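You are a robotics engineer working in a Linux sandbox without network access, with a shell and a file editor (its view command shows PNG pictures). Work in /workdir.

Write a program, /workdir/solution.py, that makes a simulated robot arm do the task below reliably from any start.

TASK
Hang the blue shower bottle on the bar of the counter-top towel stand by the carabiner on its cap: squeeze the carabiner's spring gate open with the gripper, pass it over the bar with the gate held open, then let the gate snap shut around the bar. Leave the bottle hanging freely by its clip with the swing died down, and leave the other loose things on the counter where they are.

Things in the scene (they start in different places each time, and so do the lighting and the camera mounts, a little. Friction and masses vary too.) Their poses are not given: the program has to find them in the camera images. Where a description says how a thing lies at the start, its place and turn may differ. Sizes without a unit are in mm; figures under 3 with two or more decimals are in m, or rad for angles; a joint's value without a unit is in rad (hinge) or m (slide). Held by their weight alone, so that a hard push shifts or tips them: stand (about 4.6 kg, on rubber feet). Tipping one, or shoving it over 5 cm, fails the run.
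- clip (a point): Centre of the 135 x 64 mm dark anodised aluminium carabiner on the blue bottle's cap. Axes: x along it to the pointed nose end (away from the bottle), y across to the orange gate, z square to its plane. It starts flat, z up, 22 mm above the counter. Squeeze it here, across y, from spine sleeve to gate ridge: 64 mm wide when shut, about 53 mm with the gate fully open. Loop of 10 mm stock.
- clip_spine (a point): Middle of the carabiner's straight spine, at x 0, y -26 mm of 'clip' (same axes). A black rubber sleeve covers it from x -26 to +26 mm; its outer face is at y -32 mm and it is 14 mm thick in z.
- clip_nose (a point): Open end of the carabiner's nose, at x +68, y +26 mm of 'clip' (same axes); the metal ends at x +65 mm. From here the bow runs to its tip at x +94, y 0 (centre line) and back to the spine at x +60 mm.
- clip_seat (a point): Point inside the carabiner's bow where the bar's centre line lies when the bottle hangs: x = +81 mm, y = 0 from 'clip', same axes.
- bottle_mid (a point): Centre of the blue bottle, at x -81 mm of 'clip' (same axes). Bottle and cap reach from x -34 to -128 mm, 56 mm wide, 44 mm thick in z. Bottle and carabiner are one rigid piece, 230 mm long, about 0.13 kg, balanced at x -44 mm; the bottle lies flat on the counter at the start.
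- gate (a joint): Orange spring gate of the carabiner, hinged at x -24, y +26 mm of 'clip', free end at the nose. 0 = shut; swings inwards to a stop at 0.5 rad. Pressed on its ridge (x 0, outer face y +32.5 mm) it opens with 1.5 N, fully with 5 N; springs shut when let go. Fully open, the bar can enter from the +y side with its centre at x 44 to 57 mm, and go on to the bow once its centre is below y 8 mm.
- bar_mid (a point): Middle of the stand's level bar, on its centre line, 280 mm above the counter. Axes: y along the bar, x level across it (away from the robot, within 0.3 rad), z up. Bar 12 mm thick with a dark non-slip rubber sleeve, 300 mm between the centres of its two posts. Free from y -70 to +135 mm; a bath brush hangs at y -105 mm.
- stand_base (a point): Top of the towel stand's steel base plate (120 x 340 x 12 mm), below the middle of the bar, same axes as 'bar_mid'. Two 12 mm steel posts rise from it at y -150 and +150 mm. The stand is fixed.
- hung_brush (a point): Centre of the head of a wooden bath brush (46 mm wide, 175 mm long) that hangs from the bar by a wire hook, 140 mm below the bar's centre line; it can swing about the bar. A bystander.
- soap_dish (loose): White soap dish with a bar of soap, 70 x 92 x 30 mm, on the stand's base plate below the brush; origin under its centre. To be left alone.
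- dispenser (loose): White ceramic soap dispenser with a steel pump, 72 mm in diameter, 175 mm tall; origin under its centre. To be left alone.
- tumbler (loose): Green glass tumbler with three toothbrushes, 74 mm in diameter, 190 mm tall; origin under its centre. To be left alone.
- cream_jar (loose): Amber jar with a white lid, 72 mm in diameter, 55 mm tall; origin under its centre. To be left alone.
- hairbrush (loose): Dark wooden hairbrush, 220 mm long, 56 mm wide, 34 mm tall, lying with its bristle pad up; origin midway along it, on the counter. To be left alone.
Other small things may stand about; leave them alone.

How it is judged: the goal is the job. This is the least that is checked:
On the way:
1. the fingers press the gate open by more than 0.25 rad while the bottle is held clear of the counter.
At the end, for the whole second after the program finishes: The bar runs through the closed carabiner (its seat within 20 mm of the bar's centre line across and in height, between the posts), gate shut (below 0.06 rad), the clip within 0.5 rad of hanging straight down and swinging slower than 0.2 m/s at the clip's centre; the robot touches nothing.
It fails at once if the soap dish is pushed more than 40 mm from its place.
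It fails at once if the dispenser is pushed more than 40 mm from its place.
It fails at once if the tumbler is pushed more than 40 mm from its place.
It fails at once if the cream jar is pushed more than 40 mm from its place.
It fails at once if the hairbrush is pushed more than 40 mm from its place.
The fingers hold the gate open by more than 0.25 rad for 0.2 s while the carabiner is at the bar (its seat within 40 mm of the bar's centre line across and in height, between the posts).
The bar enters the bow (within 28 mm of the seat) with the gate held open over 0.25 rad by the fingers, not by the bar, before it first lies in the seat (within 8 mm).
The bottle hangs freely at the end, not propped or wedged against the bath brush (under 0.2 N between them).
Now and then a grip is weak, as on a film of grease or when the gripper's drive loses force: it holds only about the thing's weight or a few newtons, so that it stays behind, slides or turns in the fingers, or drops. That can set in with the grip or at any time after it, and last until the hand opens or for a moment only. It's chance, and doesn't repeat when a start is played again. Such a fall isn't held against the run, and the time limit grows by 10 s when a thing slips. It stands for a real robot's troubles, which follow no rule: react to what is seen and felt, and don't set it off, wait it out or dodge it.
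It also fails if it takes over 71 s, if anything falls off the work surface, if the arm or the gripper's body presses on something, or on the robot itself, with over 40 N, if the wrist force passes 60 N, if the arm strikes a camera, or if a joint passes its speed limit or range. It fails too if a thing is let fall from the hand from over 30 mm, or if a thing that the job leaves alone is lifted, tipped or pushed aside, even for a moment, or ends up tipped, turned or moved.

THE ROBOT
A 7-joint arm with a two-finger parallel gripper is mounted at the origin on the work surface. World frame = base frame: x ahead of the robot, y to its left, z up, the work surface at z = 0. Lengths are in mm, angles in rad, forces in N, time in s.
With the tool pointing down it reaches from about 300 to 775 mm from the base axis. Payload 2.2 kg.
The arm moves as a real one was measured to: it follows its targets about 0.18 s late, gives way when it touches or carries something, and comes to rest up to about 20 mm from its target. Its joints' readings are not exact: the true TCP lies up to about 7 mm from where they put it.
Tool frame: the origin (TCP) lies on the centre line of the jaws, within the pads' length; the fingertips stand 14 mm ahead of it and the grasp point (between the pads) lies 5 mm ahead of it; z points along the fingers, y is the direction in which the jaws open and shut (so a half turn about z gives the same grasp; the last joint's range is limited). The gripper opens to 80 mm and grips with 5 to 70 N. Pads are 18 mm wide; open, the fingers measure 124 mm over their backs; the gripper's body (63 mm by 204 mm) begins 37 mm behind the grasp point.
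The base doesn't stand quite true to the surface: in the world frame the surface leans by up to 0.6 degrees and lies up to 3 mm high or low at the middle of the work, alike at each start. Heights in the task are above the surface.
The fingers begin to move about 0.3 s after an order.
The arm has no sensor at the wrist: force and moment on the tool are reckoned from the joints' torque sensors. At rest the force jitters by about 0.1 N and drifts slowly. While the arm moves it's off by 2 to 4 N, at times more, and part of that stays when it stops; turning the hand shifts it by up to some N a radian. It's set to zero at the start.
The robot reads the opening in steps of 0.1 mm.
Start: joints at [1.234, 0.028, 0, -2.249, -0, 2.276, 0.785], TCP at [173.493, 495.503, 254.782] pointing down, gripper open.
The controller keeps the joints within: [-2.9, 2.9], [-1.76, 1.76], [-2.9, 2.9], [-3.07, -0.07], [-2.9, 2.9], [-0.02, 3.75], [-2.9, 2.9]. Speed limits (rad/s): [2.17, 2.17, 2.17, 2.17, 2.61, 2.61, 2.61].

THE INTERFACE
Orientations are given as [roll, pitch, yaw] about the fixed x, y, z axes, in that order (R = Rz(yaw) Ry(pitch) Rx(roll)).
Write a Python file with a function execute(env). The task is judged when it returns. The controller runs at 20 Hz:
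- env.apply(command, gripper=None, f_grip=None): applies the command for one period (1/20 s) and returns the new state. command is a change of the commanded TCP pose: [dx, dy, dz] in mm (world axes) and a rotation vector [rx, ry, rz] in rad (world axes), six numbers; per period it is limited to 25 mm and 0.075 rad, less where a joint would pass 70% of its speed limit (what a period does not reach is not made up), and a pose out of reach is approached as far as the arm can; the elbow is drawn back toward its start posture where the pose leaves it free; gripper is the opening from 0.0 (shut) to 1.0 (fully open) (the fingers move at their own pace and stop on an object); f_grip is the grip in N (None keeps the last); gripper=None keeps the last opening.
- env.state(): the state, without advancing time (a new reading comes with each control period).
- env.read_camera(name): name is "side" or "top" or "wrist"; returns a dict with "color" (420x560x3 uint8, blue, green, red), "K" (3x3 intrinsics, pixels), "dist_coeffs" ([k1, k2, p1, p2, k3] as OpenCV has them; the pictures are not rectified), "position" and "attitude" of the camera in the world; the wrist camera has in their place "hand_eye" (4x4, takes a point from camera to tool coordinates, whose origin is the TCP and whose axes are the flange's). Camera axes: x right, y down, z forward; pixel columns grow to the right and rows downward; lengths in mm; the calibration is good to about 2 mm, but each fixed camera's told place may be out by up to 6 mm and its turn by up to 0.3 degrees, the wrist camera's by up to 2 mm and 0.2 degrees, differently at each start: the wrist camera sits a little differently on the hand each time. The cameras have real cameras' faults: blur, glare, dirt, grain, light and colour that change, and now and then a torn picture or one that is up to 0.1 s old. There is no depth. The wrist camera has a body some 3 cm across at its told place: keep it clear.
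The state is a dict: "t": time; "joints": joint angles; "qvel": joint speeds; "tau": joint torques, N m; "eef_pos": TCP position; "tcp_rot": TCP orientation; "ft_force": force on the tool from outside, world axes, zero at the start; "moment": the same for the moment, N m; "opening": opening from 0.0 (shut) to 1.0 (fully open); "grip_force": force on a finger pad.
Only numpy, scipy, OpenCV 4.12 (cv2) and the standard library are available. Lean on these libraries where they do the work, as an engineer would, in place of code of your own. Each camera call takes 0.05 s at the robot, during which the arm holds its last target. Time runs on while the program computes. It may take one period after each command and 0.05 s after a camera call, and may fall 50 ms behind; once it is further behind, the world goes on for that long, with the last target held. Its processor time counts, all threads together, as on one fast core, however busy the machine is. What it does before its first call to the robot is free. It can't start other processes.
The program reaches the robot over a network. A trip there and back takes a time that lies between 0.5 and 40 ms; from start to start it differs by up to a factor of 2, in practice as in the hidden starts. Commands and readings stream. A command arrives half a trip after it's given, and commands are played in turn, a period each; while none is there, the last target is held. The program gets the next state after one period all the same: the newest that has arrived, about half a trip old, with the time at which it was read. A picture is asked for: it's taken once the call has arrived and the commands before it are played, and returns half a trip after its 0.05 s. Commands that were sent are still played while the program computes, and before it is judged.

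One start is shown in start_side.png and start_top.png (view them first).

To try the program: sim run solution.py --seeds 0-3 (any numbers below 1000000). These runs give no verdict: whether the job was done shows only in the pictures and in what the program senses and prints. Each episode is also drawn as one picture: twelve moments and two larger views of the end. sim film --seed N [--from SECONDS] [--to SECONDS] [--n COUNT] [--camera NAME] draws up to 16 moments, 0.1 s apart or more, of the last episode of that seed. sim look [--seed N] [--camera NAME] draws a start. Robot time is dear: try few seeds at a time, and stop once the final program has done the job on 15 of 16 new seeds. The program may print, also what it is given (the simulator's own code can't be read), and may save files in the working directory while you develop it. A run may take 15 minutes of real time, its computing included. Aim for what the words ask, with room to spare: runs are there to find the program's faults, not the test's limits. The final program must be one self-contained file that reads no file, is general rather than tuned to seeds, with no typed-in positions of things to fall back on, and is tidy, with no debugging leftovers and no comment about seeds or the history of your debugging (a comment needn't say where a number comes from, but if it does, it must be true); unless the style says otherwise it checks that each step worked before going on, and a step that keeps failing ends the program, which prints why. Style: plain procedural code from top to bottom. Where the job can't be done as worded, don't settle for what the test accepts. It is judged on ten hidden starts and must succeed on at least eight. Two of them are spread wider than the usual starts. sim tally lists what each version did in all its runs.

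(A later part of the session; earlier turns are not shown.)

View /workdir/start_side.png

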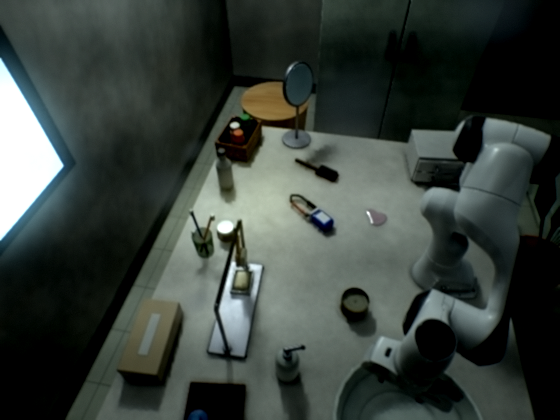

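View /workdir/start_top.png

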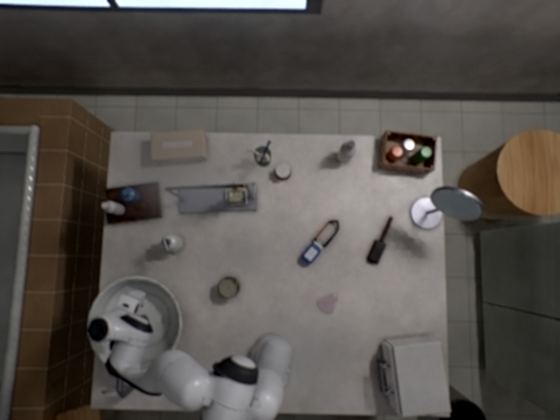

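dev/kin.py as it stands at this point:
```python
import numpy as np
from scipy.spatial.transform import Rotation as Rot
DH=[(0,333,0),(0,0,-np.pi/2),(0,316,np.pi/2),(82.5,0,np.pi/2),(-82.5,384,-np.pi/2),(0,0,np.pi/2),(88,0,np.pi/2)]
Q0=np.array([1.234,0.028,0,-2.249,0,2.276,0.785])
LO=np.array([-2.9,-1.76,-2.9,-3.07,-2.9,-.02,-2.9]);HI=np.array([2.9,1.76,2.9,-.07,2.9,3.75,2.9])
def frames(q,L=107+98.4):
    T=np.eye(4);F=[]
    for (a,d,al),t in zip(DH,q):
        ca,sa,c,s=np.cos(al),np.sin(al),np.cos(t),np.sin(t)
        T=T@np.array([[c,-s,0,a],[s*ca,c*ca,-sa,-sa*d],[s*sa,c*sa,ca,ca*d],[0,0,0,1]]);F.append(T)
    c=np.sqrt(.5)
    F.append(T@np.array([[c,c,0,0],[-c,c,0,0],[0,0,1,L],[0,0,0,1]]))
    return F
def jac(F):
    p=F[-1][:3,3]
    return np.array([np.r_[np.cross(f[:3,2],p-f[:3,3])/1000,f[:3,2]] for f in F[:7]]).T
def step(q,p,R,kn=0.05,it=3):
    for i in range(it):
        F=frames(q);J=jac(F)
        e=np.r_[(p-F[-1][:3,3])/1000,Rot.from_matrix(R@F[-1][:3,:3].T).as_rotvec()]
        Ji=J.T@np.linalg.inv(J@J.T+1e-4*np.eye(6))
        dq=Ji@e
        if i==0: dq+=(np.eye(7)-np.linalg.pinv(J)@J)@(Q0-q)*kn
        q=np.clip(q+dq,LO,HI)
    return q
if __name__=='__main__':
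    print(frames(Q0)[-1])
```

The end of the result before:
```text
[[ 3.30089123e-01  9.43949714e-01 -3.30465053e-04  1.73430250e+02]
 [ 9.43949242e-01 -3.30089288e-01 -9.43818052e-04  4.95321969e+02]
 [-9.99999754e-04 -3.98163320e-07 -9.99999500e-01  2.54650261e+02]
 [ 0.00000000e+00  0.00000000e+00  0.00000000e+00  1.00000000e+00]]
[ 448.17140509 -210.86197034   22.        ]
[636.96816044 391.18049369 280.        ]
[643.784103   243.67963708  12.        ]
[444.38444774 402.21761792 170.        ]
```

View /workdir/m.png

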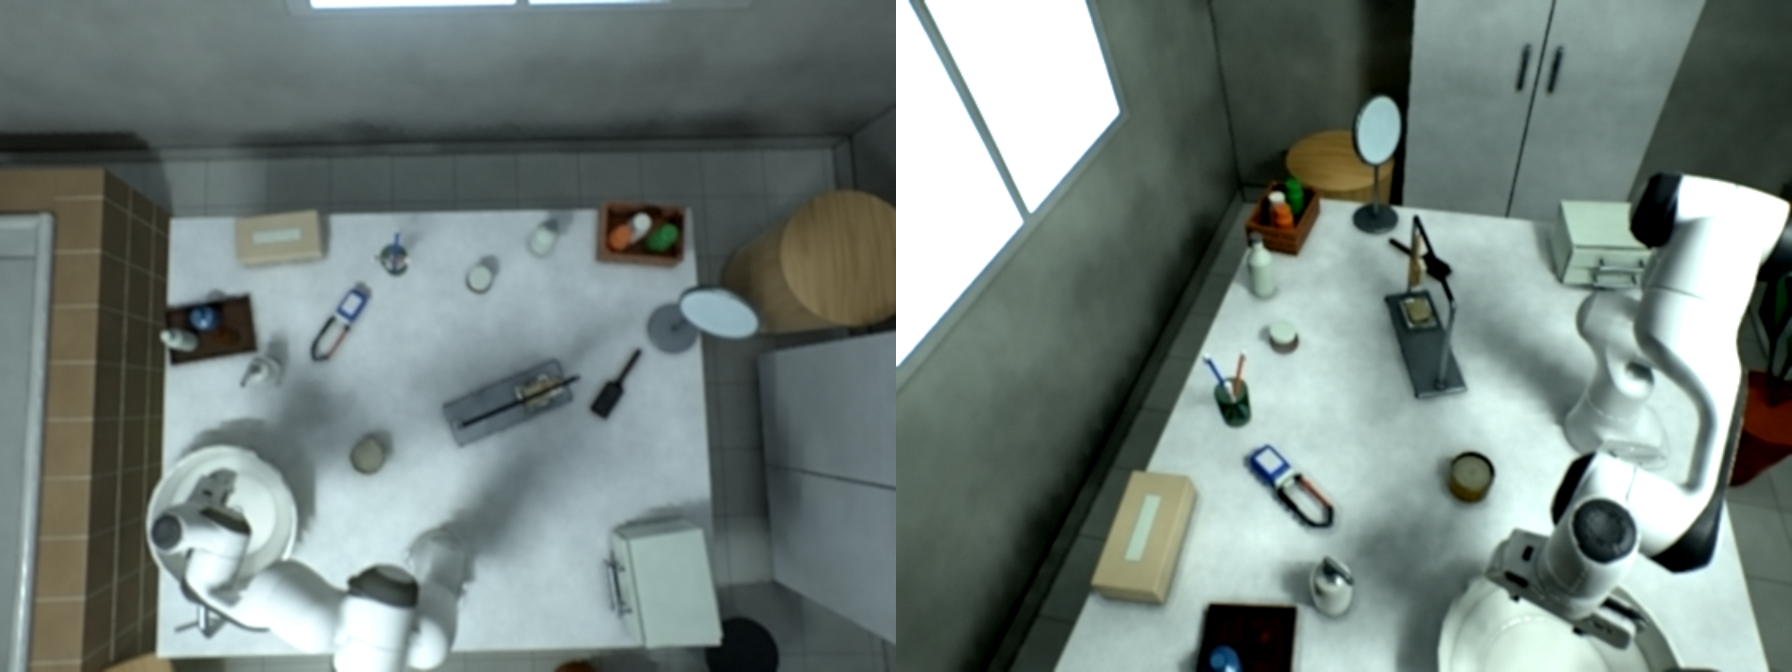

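```bash
cd /workdir; python3 - <<'E'
import pickle,glob,numpy as np,cv2
from scipy.spatial.transform import Rotation as Rot
d=pickle.load(open(sorted(glob.glob('/workdir/dev/data/start*'))[1],'rb'))
c=d['top'];cv2.imwrite('/workdir/m.png',np.hstack([cv2.resize(d[n]['color'],None,fx=1.6,fy=1.6) for n in('top','side')]))
R=Rot.from_euler('xyz',c['attitude']).as_matrix()
for u,v,z in[(322,240,22),(167,191,280),(218,198,12),(172,243,170)]:
    r=R@np.r_[cv2.undistortPoints(np.array([[[u,v]]],float),c['K'],c['dist_coeffs']).ravel(),1]
    print(c['position']+r*(z-c['position'][2])/r[2])
E
```

View /workdir/m.png

```text
[ 455.8975328  -227.00574898   22.        ]
[635.34720038 369.0404321  280.        ]
[642.81328731 223.77553323  12.        ]
[445.31473317 377.82070246 170.        ]
```

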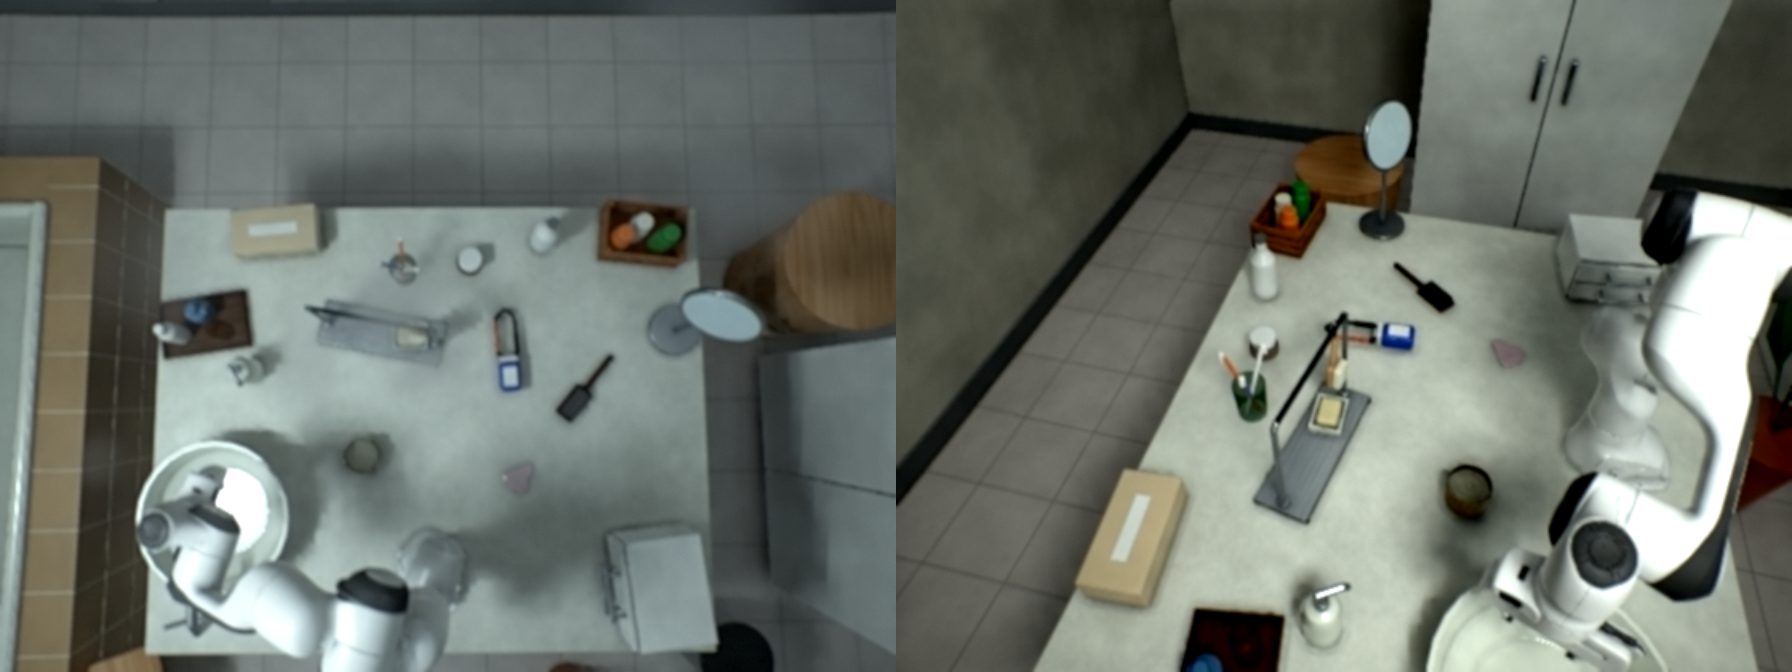

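```bash
cd /workdir; cat > dev/k1.py <<'E'
from kin import *
np.set_printoptions(precision=2,suppress=True,linewidth=150)
def hang(c,yaw,s,phi,rho,d):
    S=Rot.from_euler('z',yaw)
    R=S*Rot.from_euler('y',rho)*Rot.from_euler('z',-np.pi/2+phi)*Rot.from_euler('y',-np.pi/2)*Rot.from_euler('x',np.pi)
    R=R.as_matrix()
    return np.r_[c,280]+S.apply([0,s,0])-R[:,0]*d,R
def go(q,p,R,n=40,kn=.05):
    T=frames(q)[-1];p0=T[:3,3];r0=Rot.from_matrix(T[:3,:3]);dr=(Rot.from_matrix(R)*r0.inv()).as_rotvec();Q=[]
    for u in np.linspace(0,1,n):
        q=step(q,p0+(p-p0)*u,(Rot.from_rotvec(dr*u)*r0).as_matrix(),kn);Q.append(q)
    return q,np.array(Q)
down=lambda y:Rot.from_euler('xyz',[np.pi,0,y]).as_matrix()
if __name__=='__main__':
  for kn in(0.0,.05):
   for c in[(450,-200),(600,-200),(450,0),(450,220),(620,220)]:
    for yaw in(-.3,.3):
        q,_=go(Q0,np.array([450,0,380]),down(0),kn=kn)
        q,_=go(q,np.array([c[0]-100,c[1],380]),down(-.87+yaw),kn=kn)
        p,R=hang(c,yaw,-25,.7,.5,50)
        q,Q=go(q,p-[100,0,0],R,kn=kn);q1,_=go(q,p,R,kn=kn)
        p,R=hang(c,yaw,-25,.7,.15,81)
        q2,_=go(q1,p,R,kn=kn)
        print(c,yaw,q,q1,q2,np.linalg.norm(frames(q2)[-1][:3,3]-p).round(1))
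  print(R)
E
cd dev; python3 k1.py
```

```text
(450, -200) -0.3 [-0.19 -0.38 -0.11 -2.97 -1.98  2.13  2.9 ] [ 0.01 -0.09 -0.23 -2.68 -1.89  2.1   2.9 ] [-0.32  0.14  0.17 -2.66 -2.06  1.82  2.9 ] 0.1
(450, -200) 0.3 [ 0.21 -0.63 -1.03 -2.96 -2.9   2.42  2.9 ] [ 0.78 -0.46 -1.33 -2.72 -2.82  2.33  2.9 ] [ 1.06 -0.83 -1.76 -2.77 -2.9   1.97  2.9 ] 50.4
(600, -200) -0.3 [ 0.27  0.04 -0.46 -2.52 -1.84  2.13  2.9 ] [ 0.26  0.29 -0.43 -2.21 -1.7   2.22  2.86] [-0.8   0.54  0.72 -2.21 -2.16  1.65  2.9 ] 0.3
(600, -200) 0.3 [ 0.37 -0.01 -0.78 -2.54 -2.79  2.47  2.9 ] [-1.06  0.29  0.73 -2.26 -2.63  2.44  2.9 ] [-1.54  0.9   1.18 -2.33 -2.9   1.99  2.9 ] 22.5
(450, 0) -0.3 [ 0.08 -0.32  0.46 -2.9  -1.17  1.86  2.9 ] [-0.1  -0.04  0.49 -2.62 -1.35  1.83  2.9 ] [ 0.04  0.2   0.39 -2.58 -1.54  1.58  2.9 ] 0.1
(450, 0) 0.3 [-0.06 -0.64  0.29 -3.07 -2.    2.38  2.9 ] [ 0.54 -0.26 -0.41 -2.85 -2.15  2.16  2.9 ] [ 1.63 -0.98 -1.75 -2.92 -2.87  1.33  2.9 ] 0.0
(450, 220) -0.3 [ 0.66  0.14  0.34 -2.37 -0.87  1.44  2.9 ] [ 0.76  0.28  0.08 -2.18 -1.    1.51  2.9 ] [ 1.94  0.94 -1.14 -2.21 -0.53  1.95  2.9 ] 0.0
(450, 220) 0.3 [ 0.44 -0.17  0.54 -2.75 -1.32  1.89  2.9 ] [ 0.31  0.02  0.44 -2.55 -1.55  1.92  2.9 ] [-0.02  0.33  0.83 -2.52 -1.82  1.52  2.9 ] 0.1
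(620, 220) -0.3 [ 0.94  0.4  -0.21 -2.02 -1.01  1.6   2.84] [ 0.85  0.6  -0.26 -1.71 -1.03  1.65  2.69] [ 1.13  0.83 -0.6  -1.69 -0.99  1.75  2.9 ] 0.0
(620, 220) 0.3 [ 0.85  0.15 -0.21 -2.38 -1.61  2.02  2.89] [ 0.76  0.35 -0.26 -2.1  -1.63  2.15  2.8 ] [ 0.09  0.55  0.5  -2.09 -2.04  1.7   2.9 ] 0.2
(450, -200) -0.3 [ 0.03 -0.4  -0.34 -2.98 -2.    2.05  2.9 ] [ 0.51 -0.11 -0.72 -2.68 -1.91  2.06  2.9 ] [ 0.16  0.14 -0.3  -2.65 -2.04  1.88  2.9 ] 0.2
(450, -200) 0.3 [ 0.36 -0.89 -1.32 -2.97 -2.9   2.38  2.55] [ 0.86 -0.85 -1.5  -2.75 -2.82  2.21  2.52] [ 1.06 -0.83 -1.76 -2.77 -2.9   1.97  2.9 ] 50.3
(600, -200) -0.3 [ 0.4   0.05 -0.59 -2.52 -1.83  2.14  2.9 ] [ 0.51  0.35 -0.71 -2.2  -1.65  2.3   2.87] [-0.1   0.42 -0.02 -2.19 -1.97  1.91  2.9 ] 0.2
(600, -200) 0.3 [ 0.66 -0.01 -1.07 -2.54 -2.79  2.47  2.9 ] [-0.7   0.23  0.36 -2.24 -2.63  2.49  2.9 ] [-1.53  0.88  1.17 -2.33 -2.9   1.99  2.9 ] 21.0
(450, 0) -0.3 [ 0.22 -0.31  0.31 -2.9  -1.2   1.82  2.9 ] [ 0.62 -0.04 -0.23 -2.62 -1.36  1.8   2.9 ] [ 1.01  0.22 -0.58 -2.58 -1.45  1.76  2.9 ] 0.1
(450, 0) 0.3 [ 0.08 -0.63  0.14 -3.07 -2.01  2.31  2.9 ] [ 0.79 -0.31 -0.66 -2.86 -2.17  2.09  2.9 ] [ 1.64 -0.94 -1.74 -2.92 -2.84  1.34  2.9 ] 0.0
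(450, 220) -0.3 [ 0.96  0.13  0.04 -2.38 -0.85  1.47  2.9 ] [ 1.2   0.29 -0.38 -2.19 -0.93  1.6   2.9 ] [ 1.95  0.97 -1.16 -2.22 -0.51  1.96  2.9 ] 0.0
(450, 220) 0.3 [ 0.65 -0.15  0.33 -2.75 -1.34  1.86  2.9 ] [ 0.91  0.02 -0.15 -2.55 -1.54  1.93  2.9 ] [ 0.95  0.23 -0.15 -2.51 -1.7   1.76  2.9 ] 0.1
(620, 220) -0.3 [ 1.18  0.43 -0.49 -2.03 -0.93  1.68  2.79] [ 1.25  0.74 -0.76 -1.74 -0.76  1.85  2.57] [ 1.42  1.07 -0.99 -1.73 -0.64  1.95  2.83] 0.0
(620, 220) 0.3 [ 0.95  0.16 -0.31 -2.38 -1.6   2.04  2.89] [ 0.95  0.38 -0.47 -2.1  -1.59  2.21  2.8 ] [ 0.59  0.49 -0.04 -2.07 -1.89  1.9   2.9 ] 0.1
[[ 0.14 -0.53  0.83]
 [ 0.04 -0.84 -0.54]
 [ 0.99  0.11 -0.1 ]]
```

```bash
cd /workdir; cat > dev/p1.py <<'E'
import numpy as np, pickle, os, time
from scipy.spatial.transform import Rotation as Rot
def execute(env):
    np.set_printoptions(precision=2,suppress=True,linewidth=150)
    log=[];pics=[]
    s=env.state(); P=[s['eef_pos'].copy()]; R=[Rot.from_euler('xyz',s['tcp_rot'])]
    def ap(c,**k):
        s=env.apply(c,**k); log.append((np.array(c),s)); return s
    def mv(p,r,T,**k):
        n=int(T*20); u=np.linspace(0,1,n+1); u=u*u*(3-2*u)
        dp=np.array(p)-P[0]; dr=(r*R[0].inv()).as_rotvec()
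        for d in np.diff(u): ap(np.r_[dp*d,dr*d],**k)
        P[0]=np.array(p,float);R[0]=r
    def hold(T,**k):
        for i in range(int(T*20)): s=ap(np.zeros(6),**k)
        print(round(s['t'],2),'err',s['eef_pos']-P[0],(Rot.from_euler('xyz',s['tcp_rot'])*R[0].inv()).as_rotvec()*57.3,'q',s['joints'],'F',s['ft_force'])
    def pic():
        pics.append((env.read_camera('wrist'),env.state()))
    down=lambda y:Rot.from_euler('xyz',[np.pi,0,y])
    top=env.read_camera('top');side=env.read_camera('side')
    mv([200,480,400],down(1.5),1);mv([450,100,400],down(2.5),2);hold(1);pic()
    mv([590,-200,400],down(3.1),1.5);hold(.5);pic()
    mv([590,-200,170],down(3.1),1.5);hold(1);pic()
    for d in ([0,0,-3],[0,0,-3],[0,0,3],[0,0,3],[3,0,0],[3,0,0],[-3,0,0],[-3,0,0],[0,3,0],[0,3,0],[0,-3,0],[0,-3,0]):
        mv(P[0]+d,R[0],.2);hold(.6)
    mv([590,-200,110],down(3.1),1);hold(1);pic()
    mv([590,-200,70],down(3.1),1);hold(1);pic()
    mv([470,-150,330],down(2.2),1.5);hold(.3)
    H=Rot.from_euler('z',-.1)*Rot.from_euler('y',.5)*Rot.from_euler('z',-.96)*Rot.from_euler('y',np.pi/2)
    mv([450,130,300],H,3);hold(1);pic()
    mv([480,130,270],H,1);hold(1);pic()
    mv([520,110,260],H,1);hold(1);pic()
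    for d in ([0,0,-3],[0,0,-3],[0,0,3],[0,0,3],[3,0,0],[3,0,0],[-3,0,0],[-3,0,0]):
        mv(P[0]+d,R[0],.2);hold(.6)
    hold(1.5,gripper=.66);pic()
    pickle.dump((log,pics,top,side),open('dev/data/p1.pkl','wb'))
E
sim run dev/p1.py --seeds 0; python3 -c "
import pickle,cv2,numpy as np
l,p,t,s=pickle.load(open('dev/data/p1.pkl','rb'))
im=[c['color'] for c,_ in p]
cv2.imwrite('m.png',np.vstack([np.hstack(im[i:i+3]) for i in(0,3,6)]))"; ls pics
```

View /workdir/m.png

```text
seed 0: ran (41.93 s)
  peaks (forces smoothed over 0.04 s; joint_speed as a share of its limit): {'wrist_N': 1.16, 'joint_speed': 0.51}
  printed:
    4.14 err [-5.45 -0.24 -2.43] [-0.36  0.64 -0.89] q [ 0.63 -0.34 -0.37 -2.23 -0.13  1.9  -1.37] F [-8.79 -1.99 -0.83]
    6.22 err [-1.07  3.14 -4.61] [-0.43  0.43 -0.91] q [ 0.06  0.21 -0.43 -1.65  0.08  1.84 -2.67] F [-6.93 -6.98 -1.38]
    8.79 err [ 0.3   3.02 -4.41] [ 0.35  1.49 -0.91] q [-0.18  0.44 -0.15 -1.91  0.09  2.32 -2.68] F [-8.43 -6.52  0.05]
    9.67 err [ 0.63  3.09 -2.37] [ 0.67  1.33 -0.5 ] q [-0.22  0.44 -0.11 -1.91  0.07  2.32 -2.68] F [-9.24 -7.98  0.28]
    10.47 err [0.78 2.83 0.15] [ 0.77  1.25 -0.06] q [-0.24  0.44 -0.09 -1.91  0.06  2.33 -2.68] F [-8.18 -7.56  0.73]
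    11.27 err [ 0.61  2.66 -3.21] [0.83 1.28 0.28] q [-0.26  0.44 -0.07 -1.91  0.05  2.33 -2.68] F [-9.29 -7.33  0.08]
    12.07 err [ 0.5   2.56 -6.41] [0.87 1.29 0.52] q [-0.27  0.44 -0.06 -1.91  0.04  2.33 -2.68] F [-8.17 -7.19 -0.8 ]
    12.87 err [-2.25  3.46 -6.53] [0.92 1.29 0.7 ] q [-0.28  0.44 -0.04 -1.91  0.04  2.33 -2.67] F [-7.42 -5.95 -0.27]
    13.67 err [-3.29  3.88 -4.88] [0.86 1.07 0.71] q [-0.29  0.44 -0.04 -1.91  0.03  2.33 -2.67] F [-10.11  -7.54  -0.66]
    14.47 err [-0.63  2.94 -4.93] [0.86 1.08 0.69] q [-0.29  0.44 -0.03 -1.91  0.03  2.33 -2.67] F [-9.96 -6.73 -0.3 ]
    15.27 err [ 2.05  2.01 -4.95] [0.86 1.08 0.67] q [-0.3   0.44 -0.03 -1.91  0.03  2.33 -2.67] F [-9.3  -7.09 -0.22]
    16.07 err [ 2.91  1.63 -4.99] [0.9  1.08 0.68] q [-0.3   0.44 -0.02 -1.91  0.03  2.33 -2.66] F [-6.8  -5.79 -1.31]
    16.87 err [ 3.71  1.1  -5.01] [0.93 1.07 0.67] q [-0.3   0.44 -0.02 -1.91  0.02  2.33 -2.66] F [-7.17 -5.72 -1.54]
    17.67 err [ 3.01  2.   -5.02] [0.9  1.08 0.51] q [-0.3   0.44 -0.02 -1.91  0.02  2.33 -2.66] F [-8.53 -8.48 -2.22]
    18.47 err [ 2.13  2.34 -5.02] [0.86 1.09 0.29] q [-0.3   0.44 -0.02 -1.91  0.02  2.33 -2.66] F [-7.47 -7.13 -0.86]
    20.47 err [-1.32  2.91 -1.51] [0.72 1.28 0.27] q [-0.3   0.54 -0.02 -1.93  0.02  2.44 -2.66] F [-7.85 -5.43  1.34]
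    22.54 err [-3.84  3.64 -0.65] [0.6  1.31 0.29] q [-0.3   0.61 -0.02 -1.93  0.02  2.51 -2.66] F [-7.59 -5.1  -0.76]
    24.42 err [ 6.95 -0.34  0.14] [ 1.39 -0.1   0.93] q [-0.25 -0.13 -0.06 -2.23  0.02  2.09 -1.75] F [-6.27 -3.12  0.84]
    28.42 err [-4.64 -0.83 -2.35] [0.88 1.63 0.13] q [ 0.26  0.02  0.43 -2.37 -1.19  1.62 -0.38] F [-7.38 -5.86 -5.05]
    30.49 err [-4.95 -1.54 -0.03] [-0.24  1.3  -0.34] q [ 0.53  0.15  0.13 -2.29 -1.24  1.64 -0.34] F [-4.32 -5.6  -4.89]
    32.57 err [-6.01 -1.21 -0.32] [ 0.36  0.27 -0.69] q [ 0.64  0.22 -0.08 -2.23 -1.28  1.72 -0.34] F [-5.68 -6.36 -5.37]
    33.44 err [-5.2  -1.2   0.04] [ 0.11  0.37 -0.43] q [ 0.68  0.23 -0.12 -2.23 -1.28  1.73 -0.34] F [-5.13 -5.69 -3.83]
    34.24 err [-4.52 -1.24  0.53] [-0.1   0.49 -0.21] q [ 0.71  0.23 -0.15 -2.23 -1.28  1.74 -0.34] F [-6.2  -7.03 -4.38]
    35.04 err [-3.89 -1.19 -0.92] [-0.26  0.25 -0.16] q [ 0.74  0.23 -0.18 -2.23 -1.28  1.74 -0.34] F [-5.18 -5.98 -4.17]
    35.84 err [-2.98 -0.94 -2.19] [-0.33 -0.01 -0.14] q [ 0.75  0.23 -0.2  -2.22 -1.28  1.74 -0.34] F [-6.97 -7.91 -5.27]
    36.64 err [-4.05 -1.34 -0.79] [-0.14 -0.25 -0.15] q [ 0.76  0.23 -0.21 -2.22 -1.28  1.75 -0.34] F [-6.5  -5.75 -5.81]
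    37.44 err [-4.99 -1.66  0.01] [ 0.05 -0.44 -0.14] q [ 0.77  0.23 -0.22 -2.22 -1.28  1.75 -0.34] F [-5.06 -7.58 -4.95]
    38.24 err [-2.15 -0.54  0.4 ] [-0.02 -0.5  -0.  ] q [ 0.78  0.23 -0.23 -2.22 -1.28  1.75 -0.34] F [-4.98 -8.24 -4.82]
    39.04 err [0.66 0.59 0.68] [-0.06 -0.54  0.13] q [ 0.79  0.23 -0.23 -2.22 -1.28  1.75 -0.34] F [-4.78 -5.94 -6.  ]
    40.54 err [0.71 0.57 1.04] [-0.11 -0.59  0.13] q [ 0.79  0.23 -0.24 -2.22 -1.28  1.75 -0.34] F [-5.06 -4.72 -5.51]
seed 0 drawn, picture: /workdir/pics/film_3_0.png
1 run
film_3_0.png
look_1.png
look_2.png
look_3.png
look_4.png
look_5.png
look_6.png
look_7.png
```

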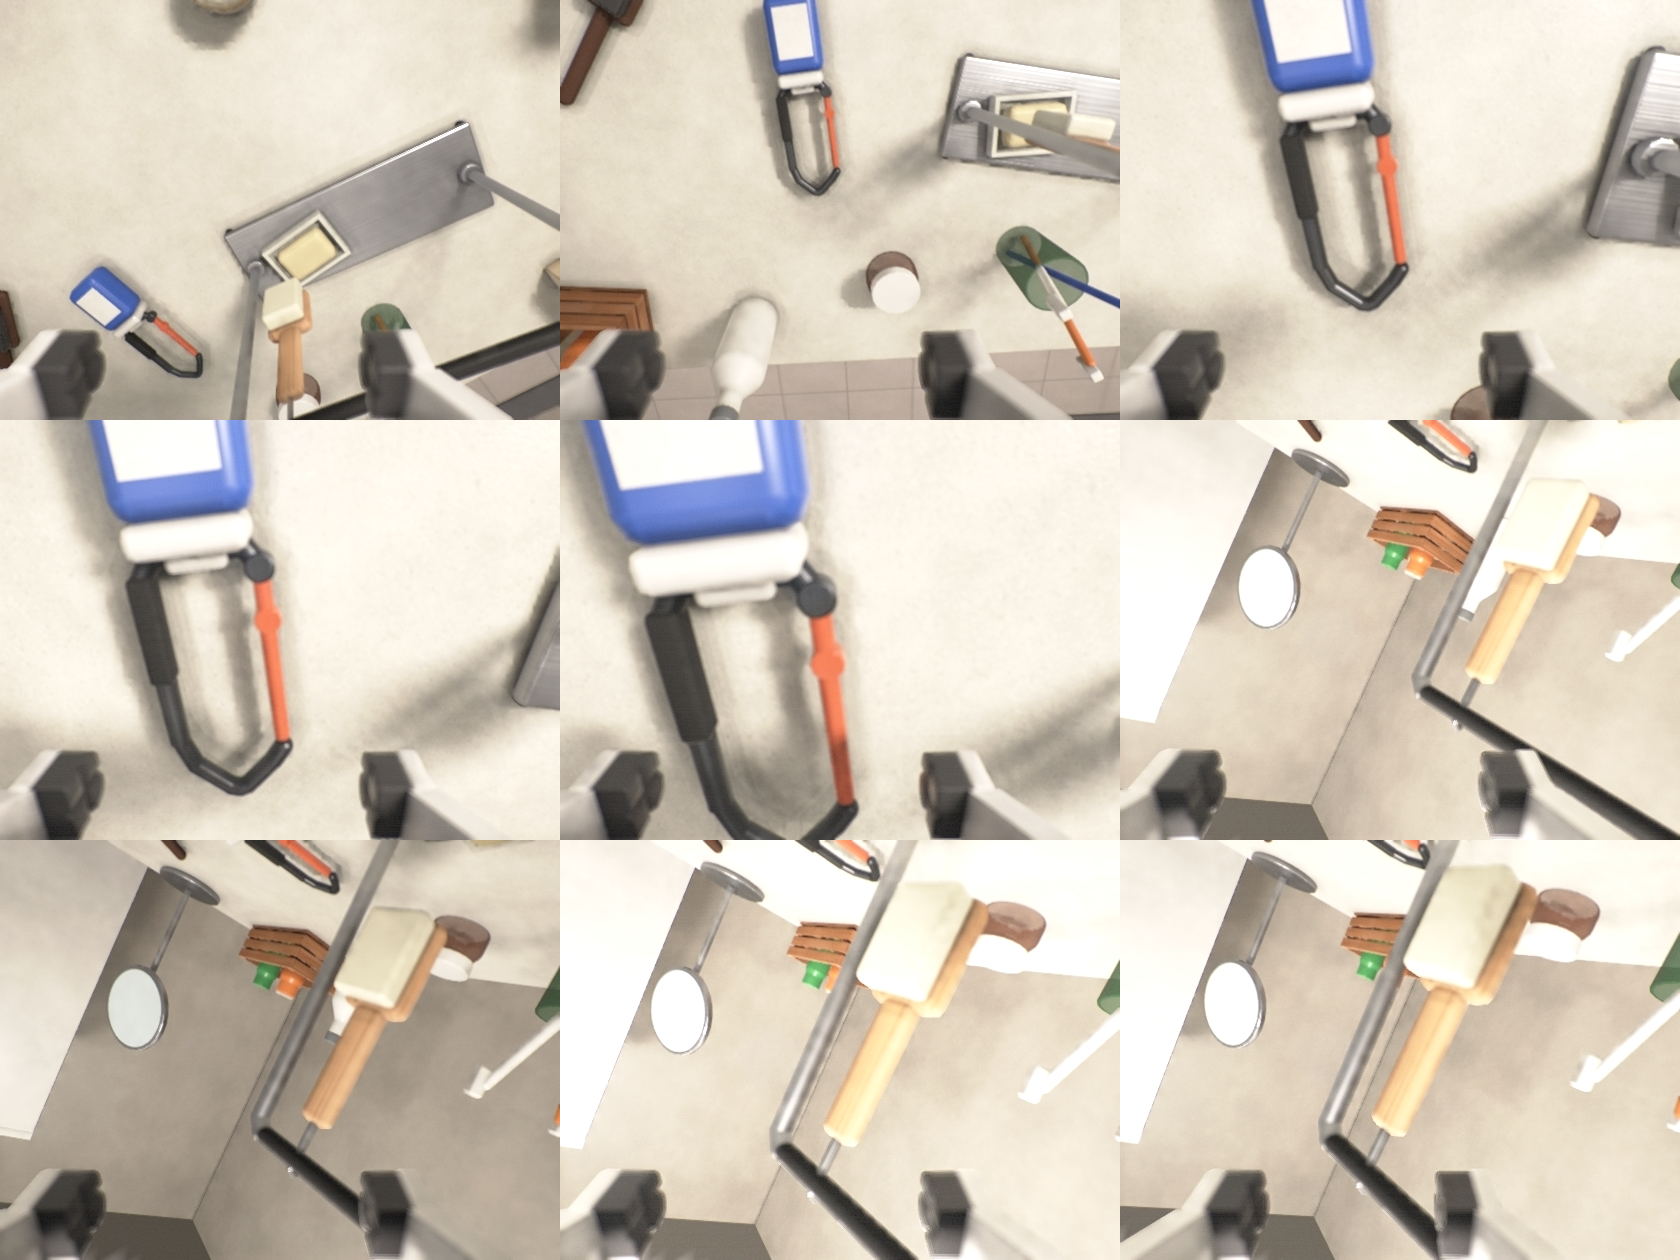

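View /workdir/pics/film_3_0.png

```bash
cd /workdir/dev; python3 - <<'E'
from kin import *
import pickle
np.set_printoptions(precision=2,suppress=True,linewidth=170)
l,p,t,s=pickle.load(open('data/p1.pkl','rb'))
P=np.array([173.3555,495.1139,251.0167]);R=Rot.from_euler('xyz',[-3.1416,.0071,1.234])
for kn in (.01,.02,.03,.05):
    q=Q0.copy();pp=P.copy();r=R;err=[]
    for i,(c,st) in enumerate(l):
        pp=pp+c[:3];r=Rot.from_rotvec(c[3:])*r;q=step(q,pp,r.as_matrix(),kn)
        if i+4<len(l):err.append(q-l[i+4][1]['joints'])
    print(kn,np.abs(err).mean(0),np.abs(err).max(0))
print(max(np.linalg.norm(frames(st['joints'])[-1][:3,3]-st['eef_pos']) for c,st in l))
pp=P.copy()
for i,(c,st) in enumerate(l):
    pp=pp+c[:3]
    if 115<i<215 or i>len(l)-32: print(round(st['t'],3),pp,st['eef_pos']-pp,st['ft_force'],st['moment'],round(st['opening']*80,1))
E
```

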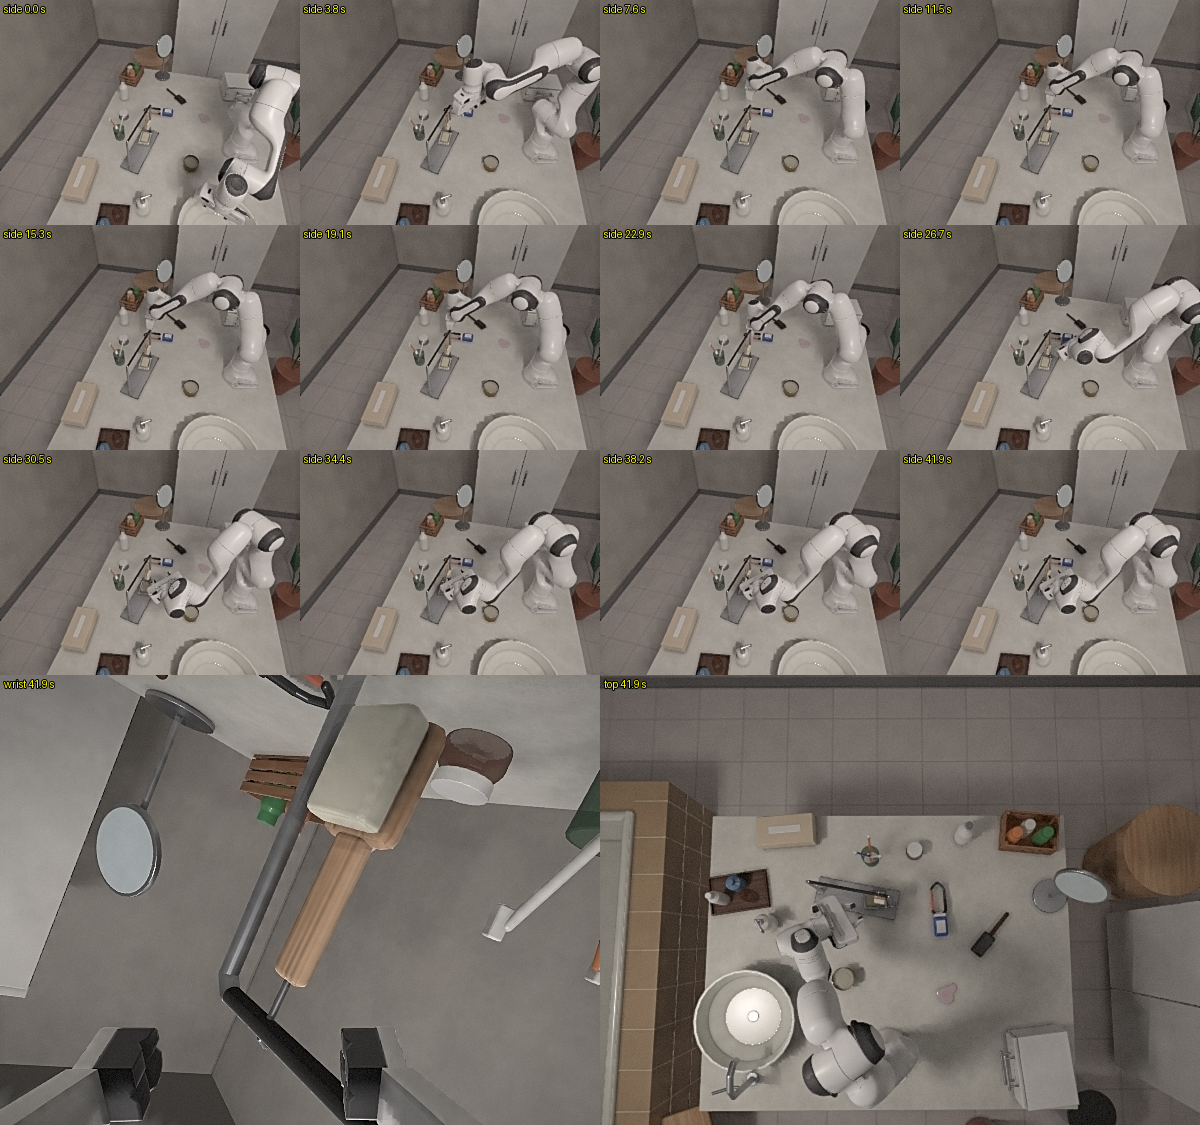

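```text
0.01 [1.19 0.7  1.08 0.03 0.56 0.21 0.33] [2.12 1.77 1.96 0.09 1.27 0.47 0.71]
0.02 [1.17 0.71 1.05 0.04 0.57 0.21 0.34] [2.12 1.77 1.96 0.09 1.27 0.47 0.71]
0.03 [1.17 0.71 1.04 0.04 0.58 0.21 0.34] [2.12 1.77 1.96 0.09 1.27 0.47 0.71]
0.05 [1.16 0.71 1.04 0.04 0.58 0.22 0.34] [2.12 1.77 1.96 0.09 1.27 0.47 0.71]
0.20000000000038798
6.067 [ 590. -200.  400.] [-2.5   1.21 -5.47] [-7.98 -5.12 -1.46] [-0.87  1.31 -0.26] 80.0
6.117 [ 590. -200.  400.] [-1.92  2.13 -5.13] [-8.5  -5.11 -2.46] [-0.83  1.38 -0.28] 80.0
6.167 [ 590. -200.  400.] [-1.44  2.78 -4.82] [-7.62 -5.34 -1.39] [-0.92  1.23 -0.24] 80.0
6.217 [ 590. -200.  400.] [-1.07  3.14 -4.61] [-6.93 -6.98 -1.38] [-1.2   1.12 -0.17] 80.0
6.342 [ 590.   -200.    399.25] [-0.54  3.25 -3.83] [-7.29 -5.64 -1.72] [-0.96  1.19 -0.22] 80.0
6.392 [ 590.   -200.    397.07] [-0.49  3.09 -1.73] [-7.16 -6.41 -1.26] [-1.1   1.17 -0.19] 80.0
6.442 [ 590.   -200.    393.56] [-0.48  2.93  1.65] [-7.62 -6.22 -0.95] [-1.1   1.24 -0.22] 80.0
6.492 [ 590.   -200.    388.82] [-0.46  2.91  6.17] [-7.97 -6.25 -0.45] [-1.12  1.34 -0.23] 80.0
6.542 [ 590.   -200.    382.96] [-0.39  3.03 11.71] [-8.17 -6.37 -0.47] [-1.14  1.35 -0.22] 80.0
6.592 [ 590.   -200.    376.08] [-0.28  3.16 17.92] [-8.38 -5.9   0.18] [-1.09  1.39 -0.24] 80.0
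6.642 [ 590.   -200.    368.28] [-0.18  3.28 24.32] [-8.72 -5.46  0.51] [-1.    1.46 -0.27] 80.0
6.692 [ 590.   -200.    359.66] [-0.3   3.42 30.31] [-7.62 -4.92 -0.51] [-0.86  1.24 -0.23] 80.0
6.742 [ 590.   -200.    350.32] [-0.23  3.44 35.54] [-10.21  -5.8    0.79] [-1.07  1.7  -0.3 ] 80.0
6.792 [ 590.   -200.    340.37] [ 0.12  3.3  39.79] [-9.91 -6.1   0.56] [-1.11  1.65 -0.29] 80.0
6.842 [ 590.   -200.    329.91] [ 0.59  3.08 43.02] [-8.77 -5.94 -1.58] [-1.01  1.4  -0.25] 80.0
6.892 [ 590.   -200.    319.04] [ 1.07  2.82 45.31] [-8.89 -5.95  2.09] [-1.15  1.5  -0.26] 80.0
6.942 [ 590.   -200.    307.86] [ 1.49  2.54 46.8 ] [-9.02 -7.29  0.38] [-1.33  1.48 -0.24] 80.0
6.992 [ 590.   -200.    296.48] [ 1.83  2.3  47.65] [-8.42 -6.41 -1.82] [-1.08  1.36 -0.24] 80.0
7.042 [ 590. -200.  285.] [ 2.05  2.1  48.  ] [-8.95 -6.46  1.21] [-1.23  1.49 -0.25] 80.0
7.092 [ 590.   -200.    273.52] [ 2.17  1.93 47.97] [-9.39 -5.03  0.12] [-0.95  1.54 -0.3 ] 80.0
7.142 [ 590.   -200.    262.14] [ 2.18  1.79 47.62] [-8.74 -5.43 -0.66] [-0.96  1.43 -0.27] 80.0
7.192 [ 590.   -200.    250.96] [ 2.09  1.69 46.97] [-7.95 -4.99 -2.17] [-0.83  1.26 -0.24] 80.0
7.242 [ 590.   -200.    240.09] [ 1.91  1.6  46.02] [-6.43 -6.36 -2.57] [-1.06  0.99 -0.15] 80.0
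7.292 [ 590.   -200.    229.63] [ 1.67  1.54 44.76] [-9.84 -8.55 -1.23] [-1.5   1.58 -0.24] 80.0
7.342 [ 590.   -200.    219.68] [ 1.36  1.48 43.17] [-8.62 -6.73 -0.57] [-1.19  1.4  -0.24] 80.0
7.392 [ 590.   -200.    210.34] [ 1.03  1.42 41.2 ] [-7.73 -6.1  -1.02] [-1.06  1.23 -0.22] 80.0
7.442 [ 590.   -200.    201.72] [ 0.69  1.37 38.86] [-7.72 -7.28 -1.66] [-1.24  1.19 -0.19] 80.0
7.492 [ 590.   -200.    193.92] [ 0.35  1.34 36.09] [-8.7  -4.24  0.89] [-0.83  1.42 -0.3 ] 80.0
7.542 [ 590.   -200.    187.04] [ 0.06  1.38 32.9 ] [-8.81 -5.49 -1.83] [-0.95  1.4  -0.28] 80.0
7.592 [ 590.   -200.    181.18] [-0.2   1.44 29.26] [-8.01 -5.47 -1.56] [-0.93  1.25 -0.24] 80.0
7.642 [ 590.   -200.    176.44] [-0.42  1.49 25.19] [-7.38 -5.73 -1.13] [-1.02  1.16 -0.2 ] 80.0
7.692 [ 590.   -200.    172.93] [-0.6   1.53 20.67] [-7.75 -5.98 -0.85] [-1.07  1.24 -0.23] 80.0
7.742 [ 590.   -200.    170.75] [-0.74  1.53 15.73] [-7.91 -5.11 -0.81] [-0.91  1.26 -0.24] 80.0
7.792 [ 590. -200.  170.] [-0.83  1.5  10.34] [-8.13 -5.31 -1.12] [-0.94  1.28 -0.25] 80.0
7.842 [ 590. -200.  170.] [-0.88  1.47  5.31] [-8.07 -6.24  0.06] [-1.14  1.29 -0.22] 80.0
7.892 [ 590. -200.  170.] [-0.85  1.46  1.5 ] [-7.9  -6.06 -1.03] [-1.07  1.26 -0.22] 80.0
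7.942 [ 590. -200.  170.] [-0.76  1.47 -1.04] [-8.35 -6.99 -2.16] [-1.18  1.3  -0.21] 80.0
7.992 [ 590. -200.  170.] [-0.68  1.53 -2.4 ] [-8.65 -7.08 -0.74] [-1.25  1.39 -0.23] 80.0
8.042 [ 590. -200.  170.] [-0.62  1.63 -2.8 ] [-8.   -5.84 -0.06] [-1.07  1.28 -0.21] 80.0
8.092 [ 590. -200.  170.] [-0.49  1.65 -2.89] [-7.74 -5.53  0.18] [-1.01  1.24 -0.23] 80.0
8.142 [ 590. -200.  170.] [-0.43  1.71 -3.02] [-7.92 -5.49  0.61] [-1.01  1.27 -0.22] 80.0
8.192 [ 590. -200.  170.] [-0.34  1.76 -3.13] [-7.87 -6.22  0.03] [-1.13  1.27 -0.21] 80.0
8.242 [ 590. -200.  170.] [-0.28  1.84 -3.25] [-8.72 -6.66  0.51] [-1.23  1.42 -0.23] 80.0
8.292 [ 590. -200.  170.] [-0.22  1.95 -3.38] [-8.94 -6.68  1.15] [-1.26  1.48 -0.24] 80.0
8.342 [ 590. -200.  170.] [-0.17  2.05 -3.5 ] [-9.03 -7.03  1.61] [-1.34  1.49 -0.24] 80.0
8.392 [ 590. -200.  170.] [-0.11  2.17 -3.62] [-9.41 -6.83  1.06] [-1.26  1.55 -0.26] 80.0
8.442 [ 590. -200.  170.] [-0.05  2.29 -3.73] [-9.37 -6.76  1.17] [-1.28  1.54 -0.25] 80.0
8.492 [ 590. -200.  170.] [ 0.    2.4  -3.84] [-8.48 -6.79  0.88] [-1.27  1.41 -0.21] 80.0
8.542 [ 590. -200.  170.] [ 0.06  2.52 -3.94] [-8.32 -6.09  0.66] [-1.13  1.38 -0.22] 80.0
8.592 [ 590. -200.  170.] [ 0.11  2.62 -4.04] [-8.6  -6.36  0.26] [-1.17  1.41 -0.23] 80.0
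8.642 [ 590. -200.  170.] [ 0.16  2.73 -4.14] [-8.89 -6.55  0.48] [-1.22  1.46 -0.23] 80.0
8.692 [ 590. -200.  170.] [ 0.21  2.83 -4.23] [-8.99 -6.66  0.24] [-1.23  1.47 -0.23] 80.0
8.742 [ 590. -200.  170.] [ 0.26  2.93 -4.32] [-8.64 -6.38  0.16] [-1.16  1.4  -0.23] 80.0
8.792 [ 590. -200.  170.] [ 0.3   3.02 -4.41] [-8.43 -6.52  0.05] [-1.19  1.38 -0.21] 80.0
8.917 [ 590.   -200.    169.53] [ 0.41  3.26 -4.14] [-8.55 -6.26  0.17] [-1.16  1.4  -0.22] 80.0
8.967 [ 590.  -200.   168.5] [ 0.43  3.28 -3.16] [-9.   -6.79  0.15] [-1.25  1.48 -0.23] 80.0
9.017 [ 590.   -200.    167.47] [ 0.43  3.28 -2.17] [-9.36 -6.93  0.16] [-1.27  1.54 -0.24] 80.0
9.067 [ 590. -200.  167.] [ 0.47  3.3  -1.74] [-9.55 -7.43  0.14] [-1.37  1.58 -0.23] 80.0
9.117 [ 590. -200.  167.] [ 0.53  3.33 -1.79] [-9.49 -7.34 -0.02] [-1.34  1.57 -0.23] 80.0
9.167 [ 590. -200.  167.] [ 0.6   3.37 -1.83] [-9.19 -6.83  0.08] [-1.26  1.51 -0.23] 80.0
9.217 [ 590. -200.  167.] [ 0.65  3.38 -1.89] [-9.35 -7.15  0.51] [-1.32  1.55 -0.23] 80.0
9.267 [ 590. -200.  167.] [ 0.67  3.36 -1.94] [-9.39 -6.84  1.17] [-1.31  1.58 -0.25] 80.0
9.317 [ 590. -200.  167.] [ 0.68  3.33 -2.  ] [-9.12 -6.78  1.08] [-1.3   1.52 -0.23] 80.0
9.367 [ 590. -200.  167.] [ 0.67  3.29 -2.05] [-8.35 -6.5   0.48] [-1.22  1.39 -0.21] 80.0
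9.417 [ 590. -200.  167.] [ 0.66  3.24 -2.12] [-8.88 -7.    0.13] [-1.3   1.47 -0.22] 80.0
9.467 [ 590. -200.  167.] [ 0.65  3.21 -2.17] [-8.79 -7.09  0.06] [-1.3   1.45 -0.21] 80.0
9.517 [ 590. -200.  167.] [ 0.64  3.16 -2.22] [-8.53 -7.19 -0.27] [-1.3   1.38 -0.2 ] 80.0
9.567 [ 590. -200.  167.] [ 0.63  3.13 -2.27] [-8.82 -7.17 -0.12] [-1.31  1.44 -0.21] 80.0
9.617 [ 590. -200.  167.] [ 0.63  3.11 -2.32] [-8.78 -7.41 -0.02] [-1.37  1.44 -0.21] 80.0
9.667 [ 590. -200.  167.] [ 0.63  3.09 -2.37] [-9.24 -7.98  0.28] [-1.46  1.51 -0.21] 80.0
9.717 [ 590.   -200.    166.53] [ 0.62  3.08 -1.95] [-8.94 -8.11 -0.16] [-1.47  1.46 -0.2 ] 80.0
9.767 [ 590.  -200.   165.5] [ 0.62  3.06 -0.96] [-9.12 -8.2   0.1 ] [-1.5   1.49 -0.2 ] 80.0
9.817 [ 590.   -200.    164.47] [0.62 3.05 0.03] [-8.52 -8.2   0.34] [-1.53  1.41 -0.18] 80.0
9.867 [ 590. -200.  164.] [0.64 3.04 0.47] [-8.65 -8.08  0.28] [-1.5   1.43 -0.18] 80.0
9.917 [ 590. -200.  164.] [0.69 3.03 0.45] [-8.58 -8.4   1.3 ] [-1.58  1.43 -0.18] 80.0
9.967 [ 590. -200.  164.] [0.74 3.01 0.42] [-8.94 -8.99  1.11] [-1.66  1.48 -0.19] 80.0
10.017 [ 590. -200.  164.] [0.78 2.99 0.41] [-9.37 -8.95  0.84] [-1.65  1.55 -0.2 ] 80.0
10.067 [ 590. -200.  164.] [0.79 2.96 0.37] [-9.06 -8.5   0.87] [-1.56  1.51 -0.19] 80.0
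10.117 [ 590. -200.  164.] [0.8  2.94 0.34] [-8.77 -7.89  1.1 ] [-1.48  1.47 -0.2 ] 80.0
10.167 [ 590. -200.  164.] [0.8  2.92 0.32] [-8.48 -7.77  1.02] [-1.46  1.41 -0.18] 80.0
10.217 [ 590. -200.  164.] [0.79 2.9  0.28] [-8.62 -8.24  0.75] [-1.53  1.43 -0.18] 80.0
10.267 [ 590. -200.  164.] [0.79 2.89 0.25] [-8.43 -8.38  0.69] [-1.57  1.41 -0.17] 80.0
10.317 [ 590. -200.  164.] [0.79 2.87 0.22] [-8.37 -8.44  0.96] [-1.57  1.39 -0.16] 80.0
10.367 [ 590. -200.  164.] [0.79 2.86 0.2 ] [-8.61 -8.32  1.26] [-1.56  1.43 -0.18] 80.0
10.417 [ 590. -200.  164.] [0.78 2.85 0.17] [-8.45 -8.06  1.04] [-1.51  1.39 -0.19] 80.0
10.467 [ 590. -200.  164.] [0.78 2.83 0.15] [-8.18 -7.56  0.73] [-1.42  1.36 -0.18] 80.0
10.517 [ 590.   -200.    164.47] [ 0.77  2.82 -0.35] [-8.53 -7.36  0.59] [-1.39  1.41 -0.2 ] 80.0
10.567 [ 590.  -200.   165.5] [ 0.77  2.81 -1.41] [-8.53 -7.6   0.83] [-1.42  1.41 -0.19] 80.0
10.617 [ 590.   -200.    166.53] [ 0.76  2.79 -2.46] [-8.52 -7.41  1.02] [-1.41  1.42 -0.19] 80.0
10.667 [ 590. -200.  167.] [ 0.75  2.78 -2.95] [-8.03 -7.68  1.11] [-1.45  1.34 -0.17] 80.0
10.717 [ 590. -200.  167.] [ 0.73  2.76 -2.98] [-8.24 -7.62  1.47] [-1.45  1.39 -0.18] 80.0
10.767 [ 590. -200.  167.] [ 0.72  2.74 -3.  ] [-8.51 -7.33  1.23] [-1.4   1.42 -0.19] 80.0
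10.817 [ 590. -200.  167.] [ 0.7   2.73 -3.03] [-8.47 -7.43  1.54] [-1.45  1.42 -0.19] 80.0
10.867 [ 590. -200.  167.] [ 0.69  2.72 -3.05] [-8.62 -7.17  1.69] [-1.38  1.45 -0.2 ] 80.0
10.917 [ 590. -200.  167.] [ 0.68  2.71 -3.07] [-8.47 -6.98  1.32] [-1.35  1.42 -0.2 ] 80.0
10.967 [ 590. -200.  167.] [ 0.67  2.71 -3.09] [-8.36 -6.97  1.07] [-1.33  1.38 -0.19] 80.0
11.017 [ 590. -200.  167.] [ 0.66  2.7  -3.11] [-8.32 -7.05  0.72] [-1.33  1.38 -0.19] 80.0
11.067 [ 590. -200.  167.] [ 0.65  2.69 -3.13] [-8.46 -7.04  0.71] [-1.34  1.41 -0.2 ] 80.0
11.117 [ 590. -200.  167.] [ 0.64  2.68 -3.15] [-8.77 -7.35  0.42] [-1.37  1.45 -0.2 ] 80.0
39.042 [520. 110. 260.] [0.66 0.59 0.68] [-4.78 -5.94 -6.  ] [ 2.04  0.98 -0.98] 80.0
39.092 [520. 110. 260.] [0.66 0.57 0.69] [-4.96 -5.43 -5.77] [ 2.05  0.99 -0.99] 80.0
39.142 [520. 110. 260.] [0.66 0.56 0.7 ] [-5.01 -5.24 -5.76] [ 2.05  0.99 -0.99] 80.0
39.192 [520. 110. 260.] [0.67 0.56 0.72] [-5.   -5.34 -5.91] [ 2.06  1.   -1.01] 80.0
39.242 [520. 110. 260.] [0.67 0.57 0.73] [-5.18 -5.41 -5.82] [ 2.05  1.   -1.03] 80.0
39.292 [520. 110. 260.] [0.66 0.57 0.75] [-5.04 -5.62 -5.86] [ 2.05  0.99 -1.01] 80.0
39.342 [520. 110. 260.] [0.67 0.58 0.76] [-5.1  -5.3  -5.91] [ 2.08  1.   -1.02] 80.0
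39.392 [520. 110. 260.] [0.67 0.59 0.78] [-5.04 -5.12 -5.79] [ 2.05  0.99 -0.98] 79.3
39.442 [520. 110. 260.] [0.67 0.59 0.79] [-4.89 -5.52 -5.74] [ 2.03  0.98 -0.98] 76.0
39.492 [520. 110. 260.] [0.67 0.59 0.8 ] [-5.05 -5.37 -5.81] [ 2.05  0.99 -1.01] 71.6
39.542 [520. 110. 260.] [0.67 0.58 0.81] [-5.01 -5.31 -5.7 ] [ 2.04  0.98 -1.  ] 66.8
39.592 [520. 110. 260.] [0.68 0.59 0.82] [-4.95 -5.2  -5.75] [ 2.05  0.99 -0.99] 61.9
39.642 [520. 110. 260.] [0.67 0.59 0.84] [-5.   -4.98 -5.57] [ 2.02  0.98 -1.  ] 56.9
39.692 [520. 110. 260.] [0.68 0.58 0.86] [-5.16 -5.07 -5.5 ] [ 2.    0.99 -1.02] 54.3
39.742 [520. 110. 260.] [0.68 0.58 0.86] [-4.96 -5.07 -5.44] [ 2.    0.98 -0.98] 53.4
39.792 [520. 110. 260.] [0.68 0.58 0.88] [-5.05 -5.03 -5.25] [ 1.98  0.98 -0.99] 52.9
39.842 [520. 110. 260.] [0.69 0.58 0.89] [-5.05 -4.83 -5.35] [ 1.99  0.97 -1.  ] 52.9
39.892 [520. 110. 260.] [0.69 0.58 0.9 ] [-5.04 -4.83 -5.32] [ 2.    0.97 -0.98] 52.8
39.942 [520. 110. 260.] [0.69 0.57 0.91] [-4.91 -4.81 -5.53] [ 2.01  0.97 -0.99] 52.8
39.992 [520. 110. 260.] [0.69 0.58 0.93] [-4.81 -4.84 -5.55] [ 2.02  0.97 -0.97] 52.8
40.042 [520. 110. 260.] [0.69 0.58 0.93] [-4.88 -4.84 -5.61] [ 2.05  0.98 -0.96] 52.8
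40.092 [520. 110. 260.] [0.69 0.57 0.95] [-5.11 -4.92 -5.8 ] [ 2.05  0.99 -1.  ] 52.8
40.142 [520. 110. 260.] [0.69 0.58 0.95] [-5.04 -4.97 -5.69] [ 2.05  0.99 -0.99] 52.8
40.192 [520. 110. 260.] [0.7  0.57 0.97] [-4.93 -4.81 -5.62] [ 2.06  0.98 -0.98] 52.8
40.242 [520. 110. 260.] [0.7  0.57 0.98] [-4.97 -5.08 -5.69] [ 2.04  0.98 -0.98] 52.8
40.292 [520. 110. 260.] [0.7  0.57 0.99] [-5.1  -4.95 -5.6 ] [ 2.02  0.99 -0.99] 52.8
40.342 [520. 110. 260.] [0.7  0.57 0.99] [-5.05 -5.04 -5.71] [ 2.06  0.99 -0.99] 52.8
40.392 [520. 110. 260.] [0.7  0.57 1.01] [-5.02 -4.89 -5.63] [ 2.03  0.99 -0.99] 52.8
40.442 [520. 110. 260.] [0.7  0.57 1.01] [-5.19 -4.76 -5.48] [ 2.02  0.99 -1.01] 52.8
40.492 [520. 110. 260.] [0.71 0.57 1.03] [-5.12 -4.7  -5.58] [ 2.02  0.99 -1.02] 52.8
40.542 [520. 110. 260.] [0.71 0.57 1.04] [-5.06 -4.72 -5.51] [ 2.02  0.98 -0.98] 52.8
```

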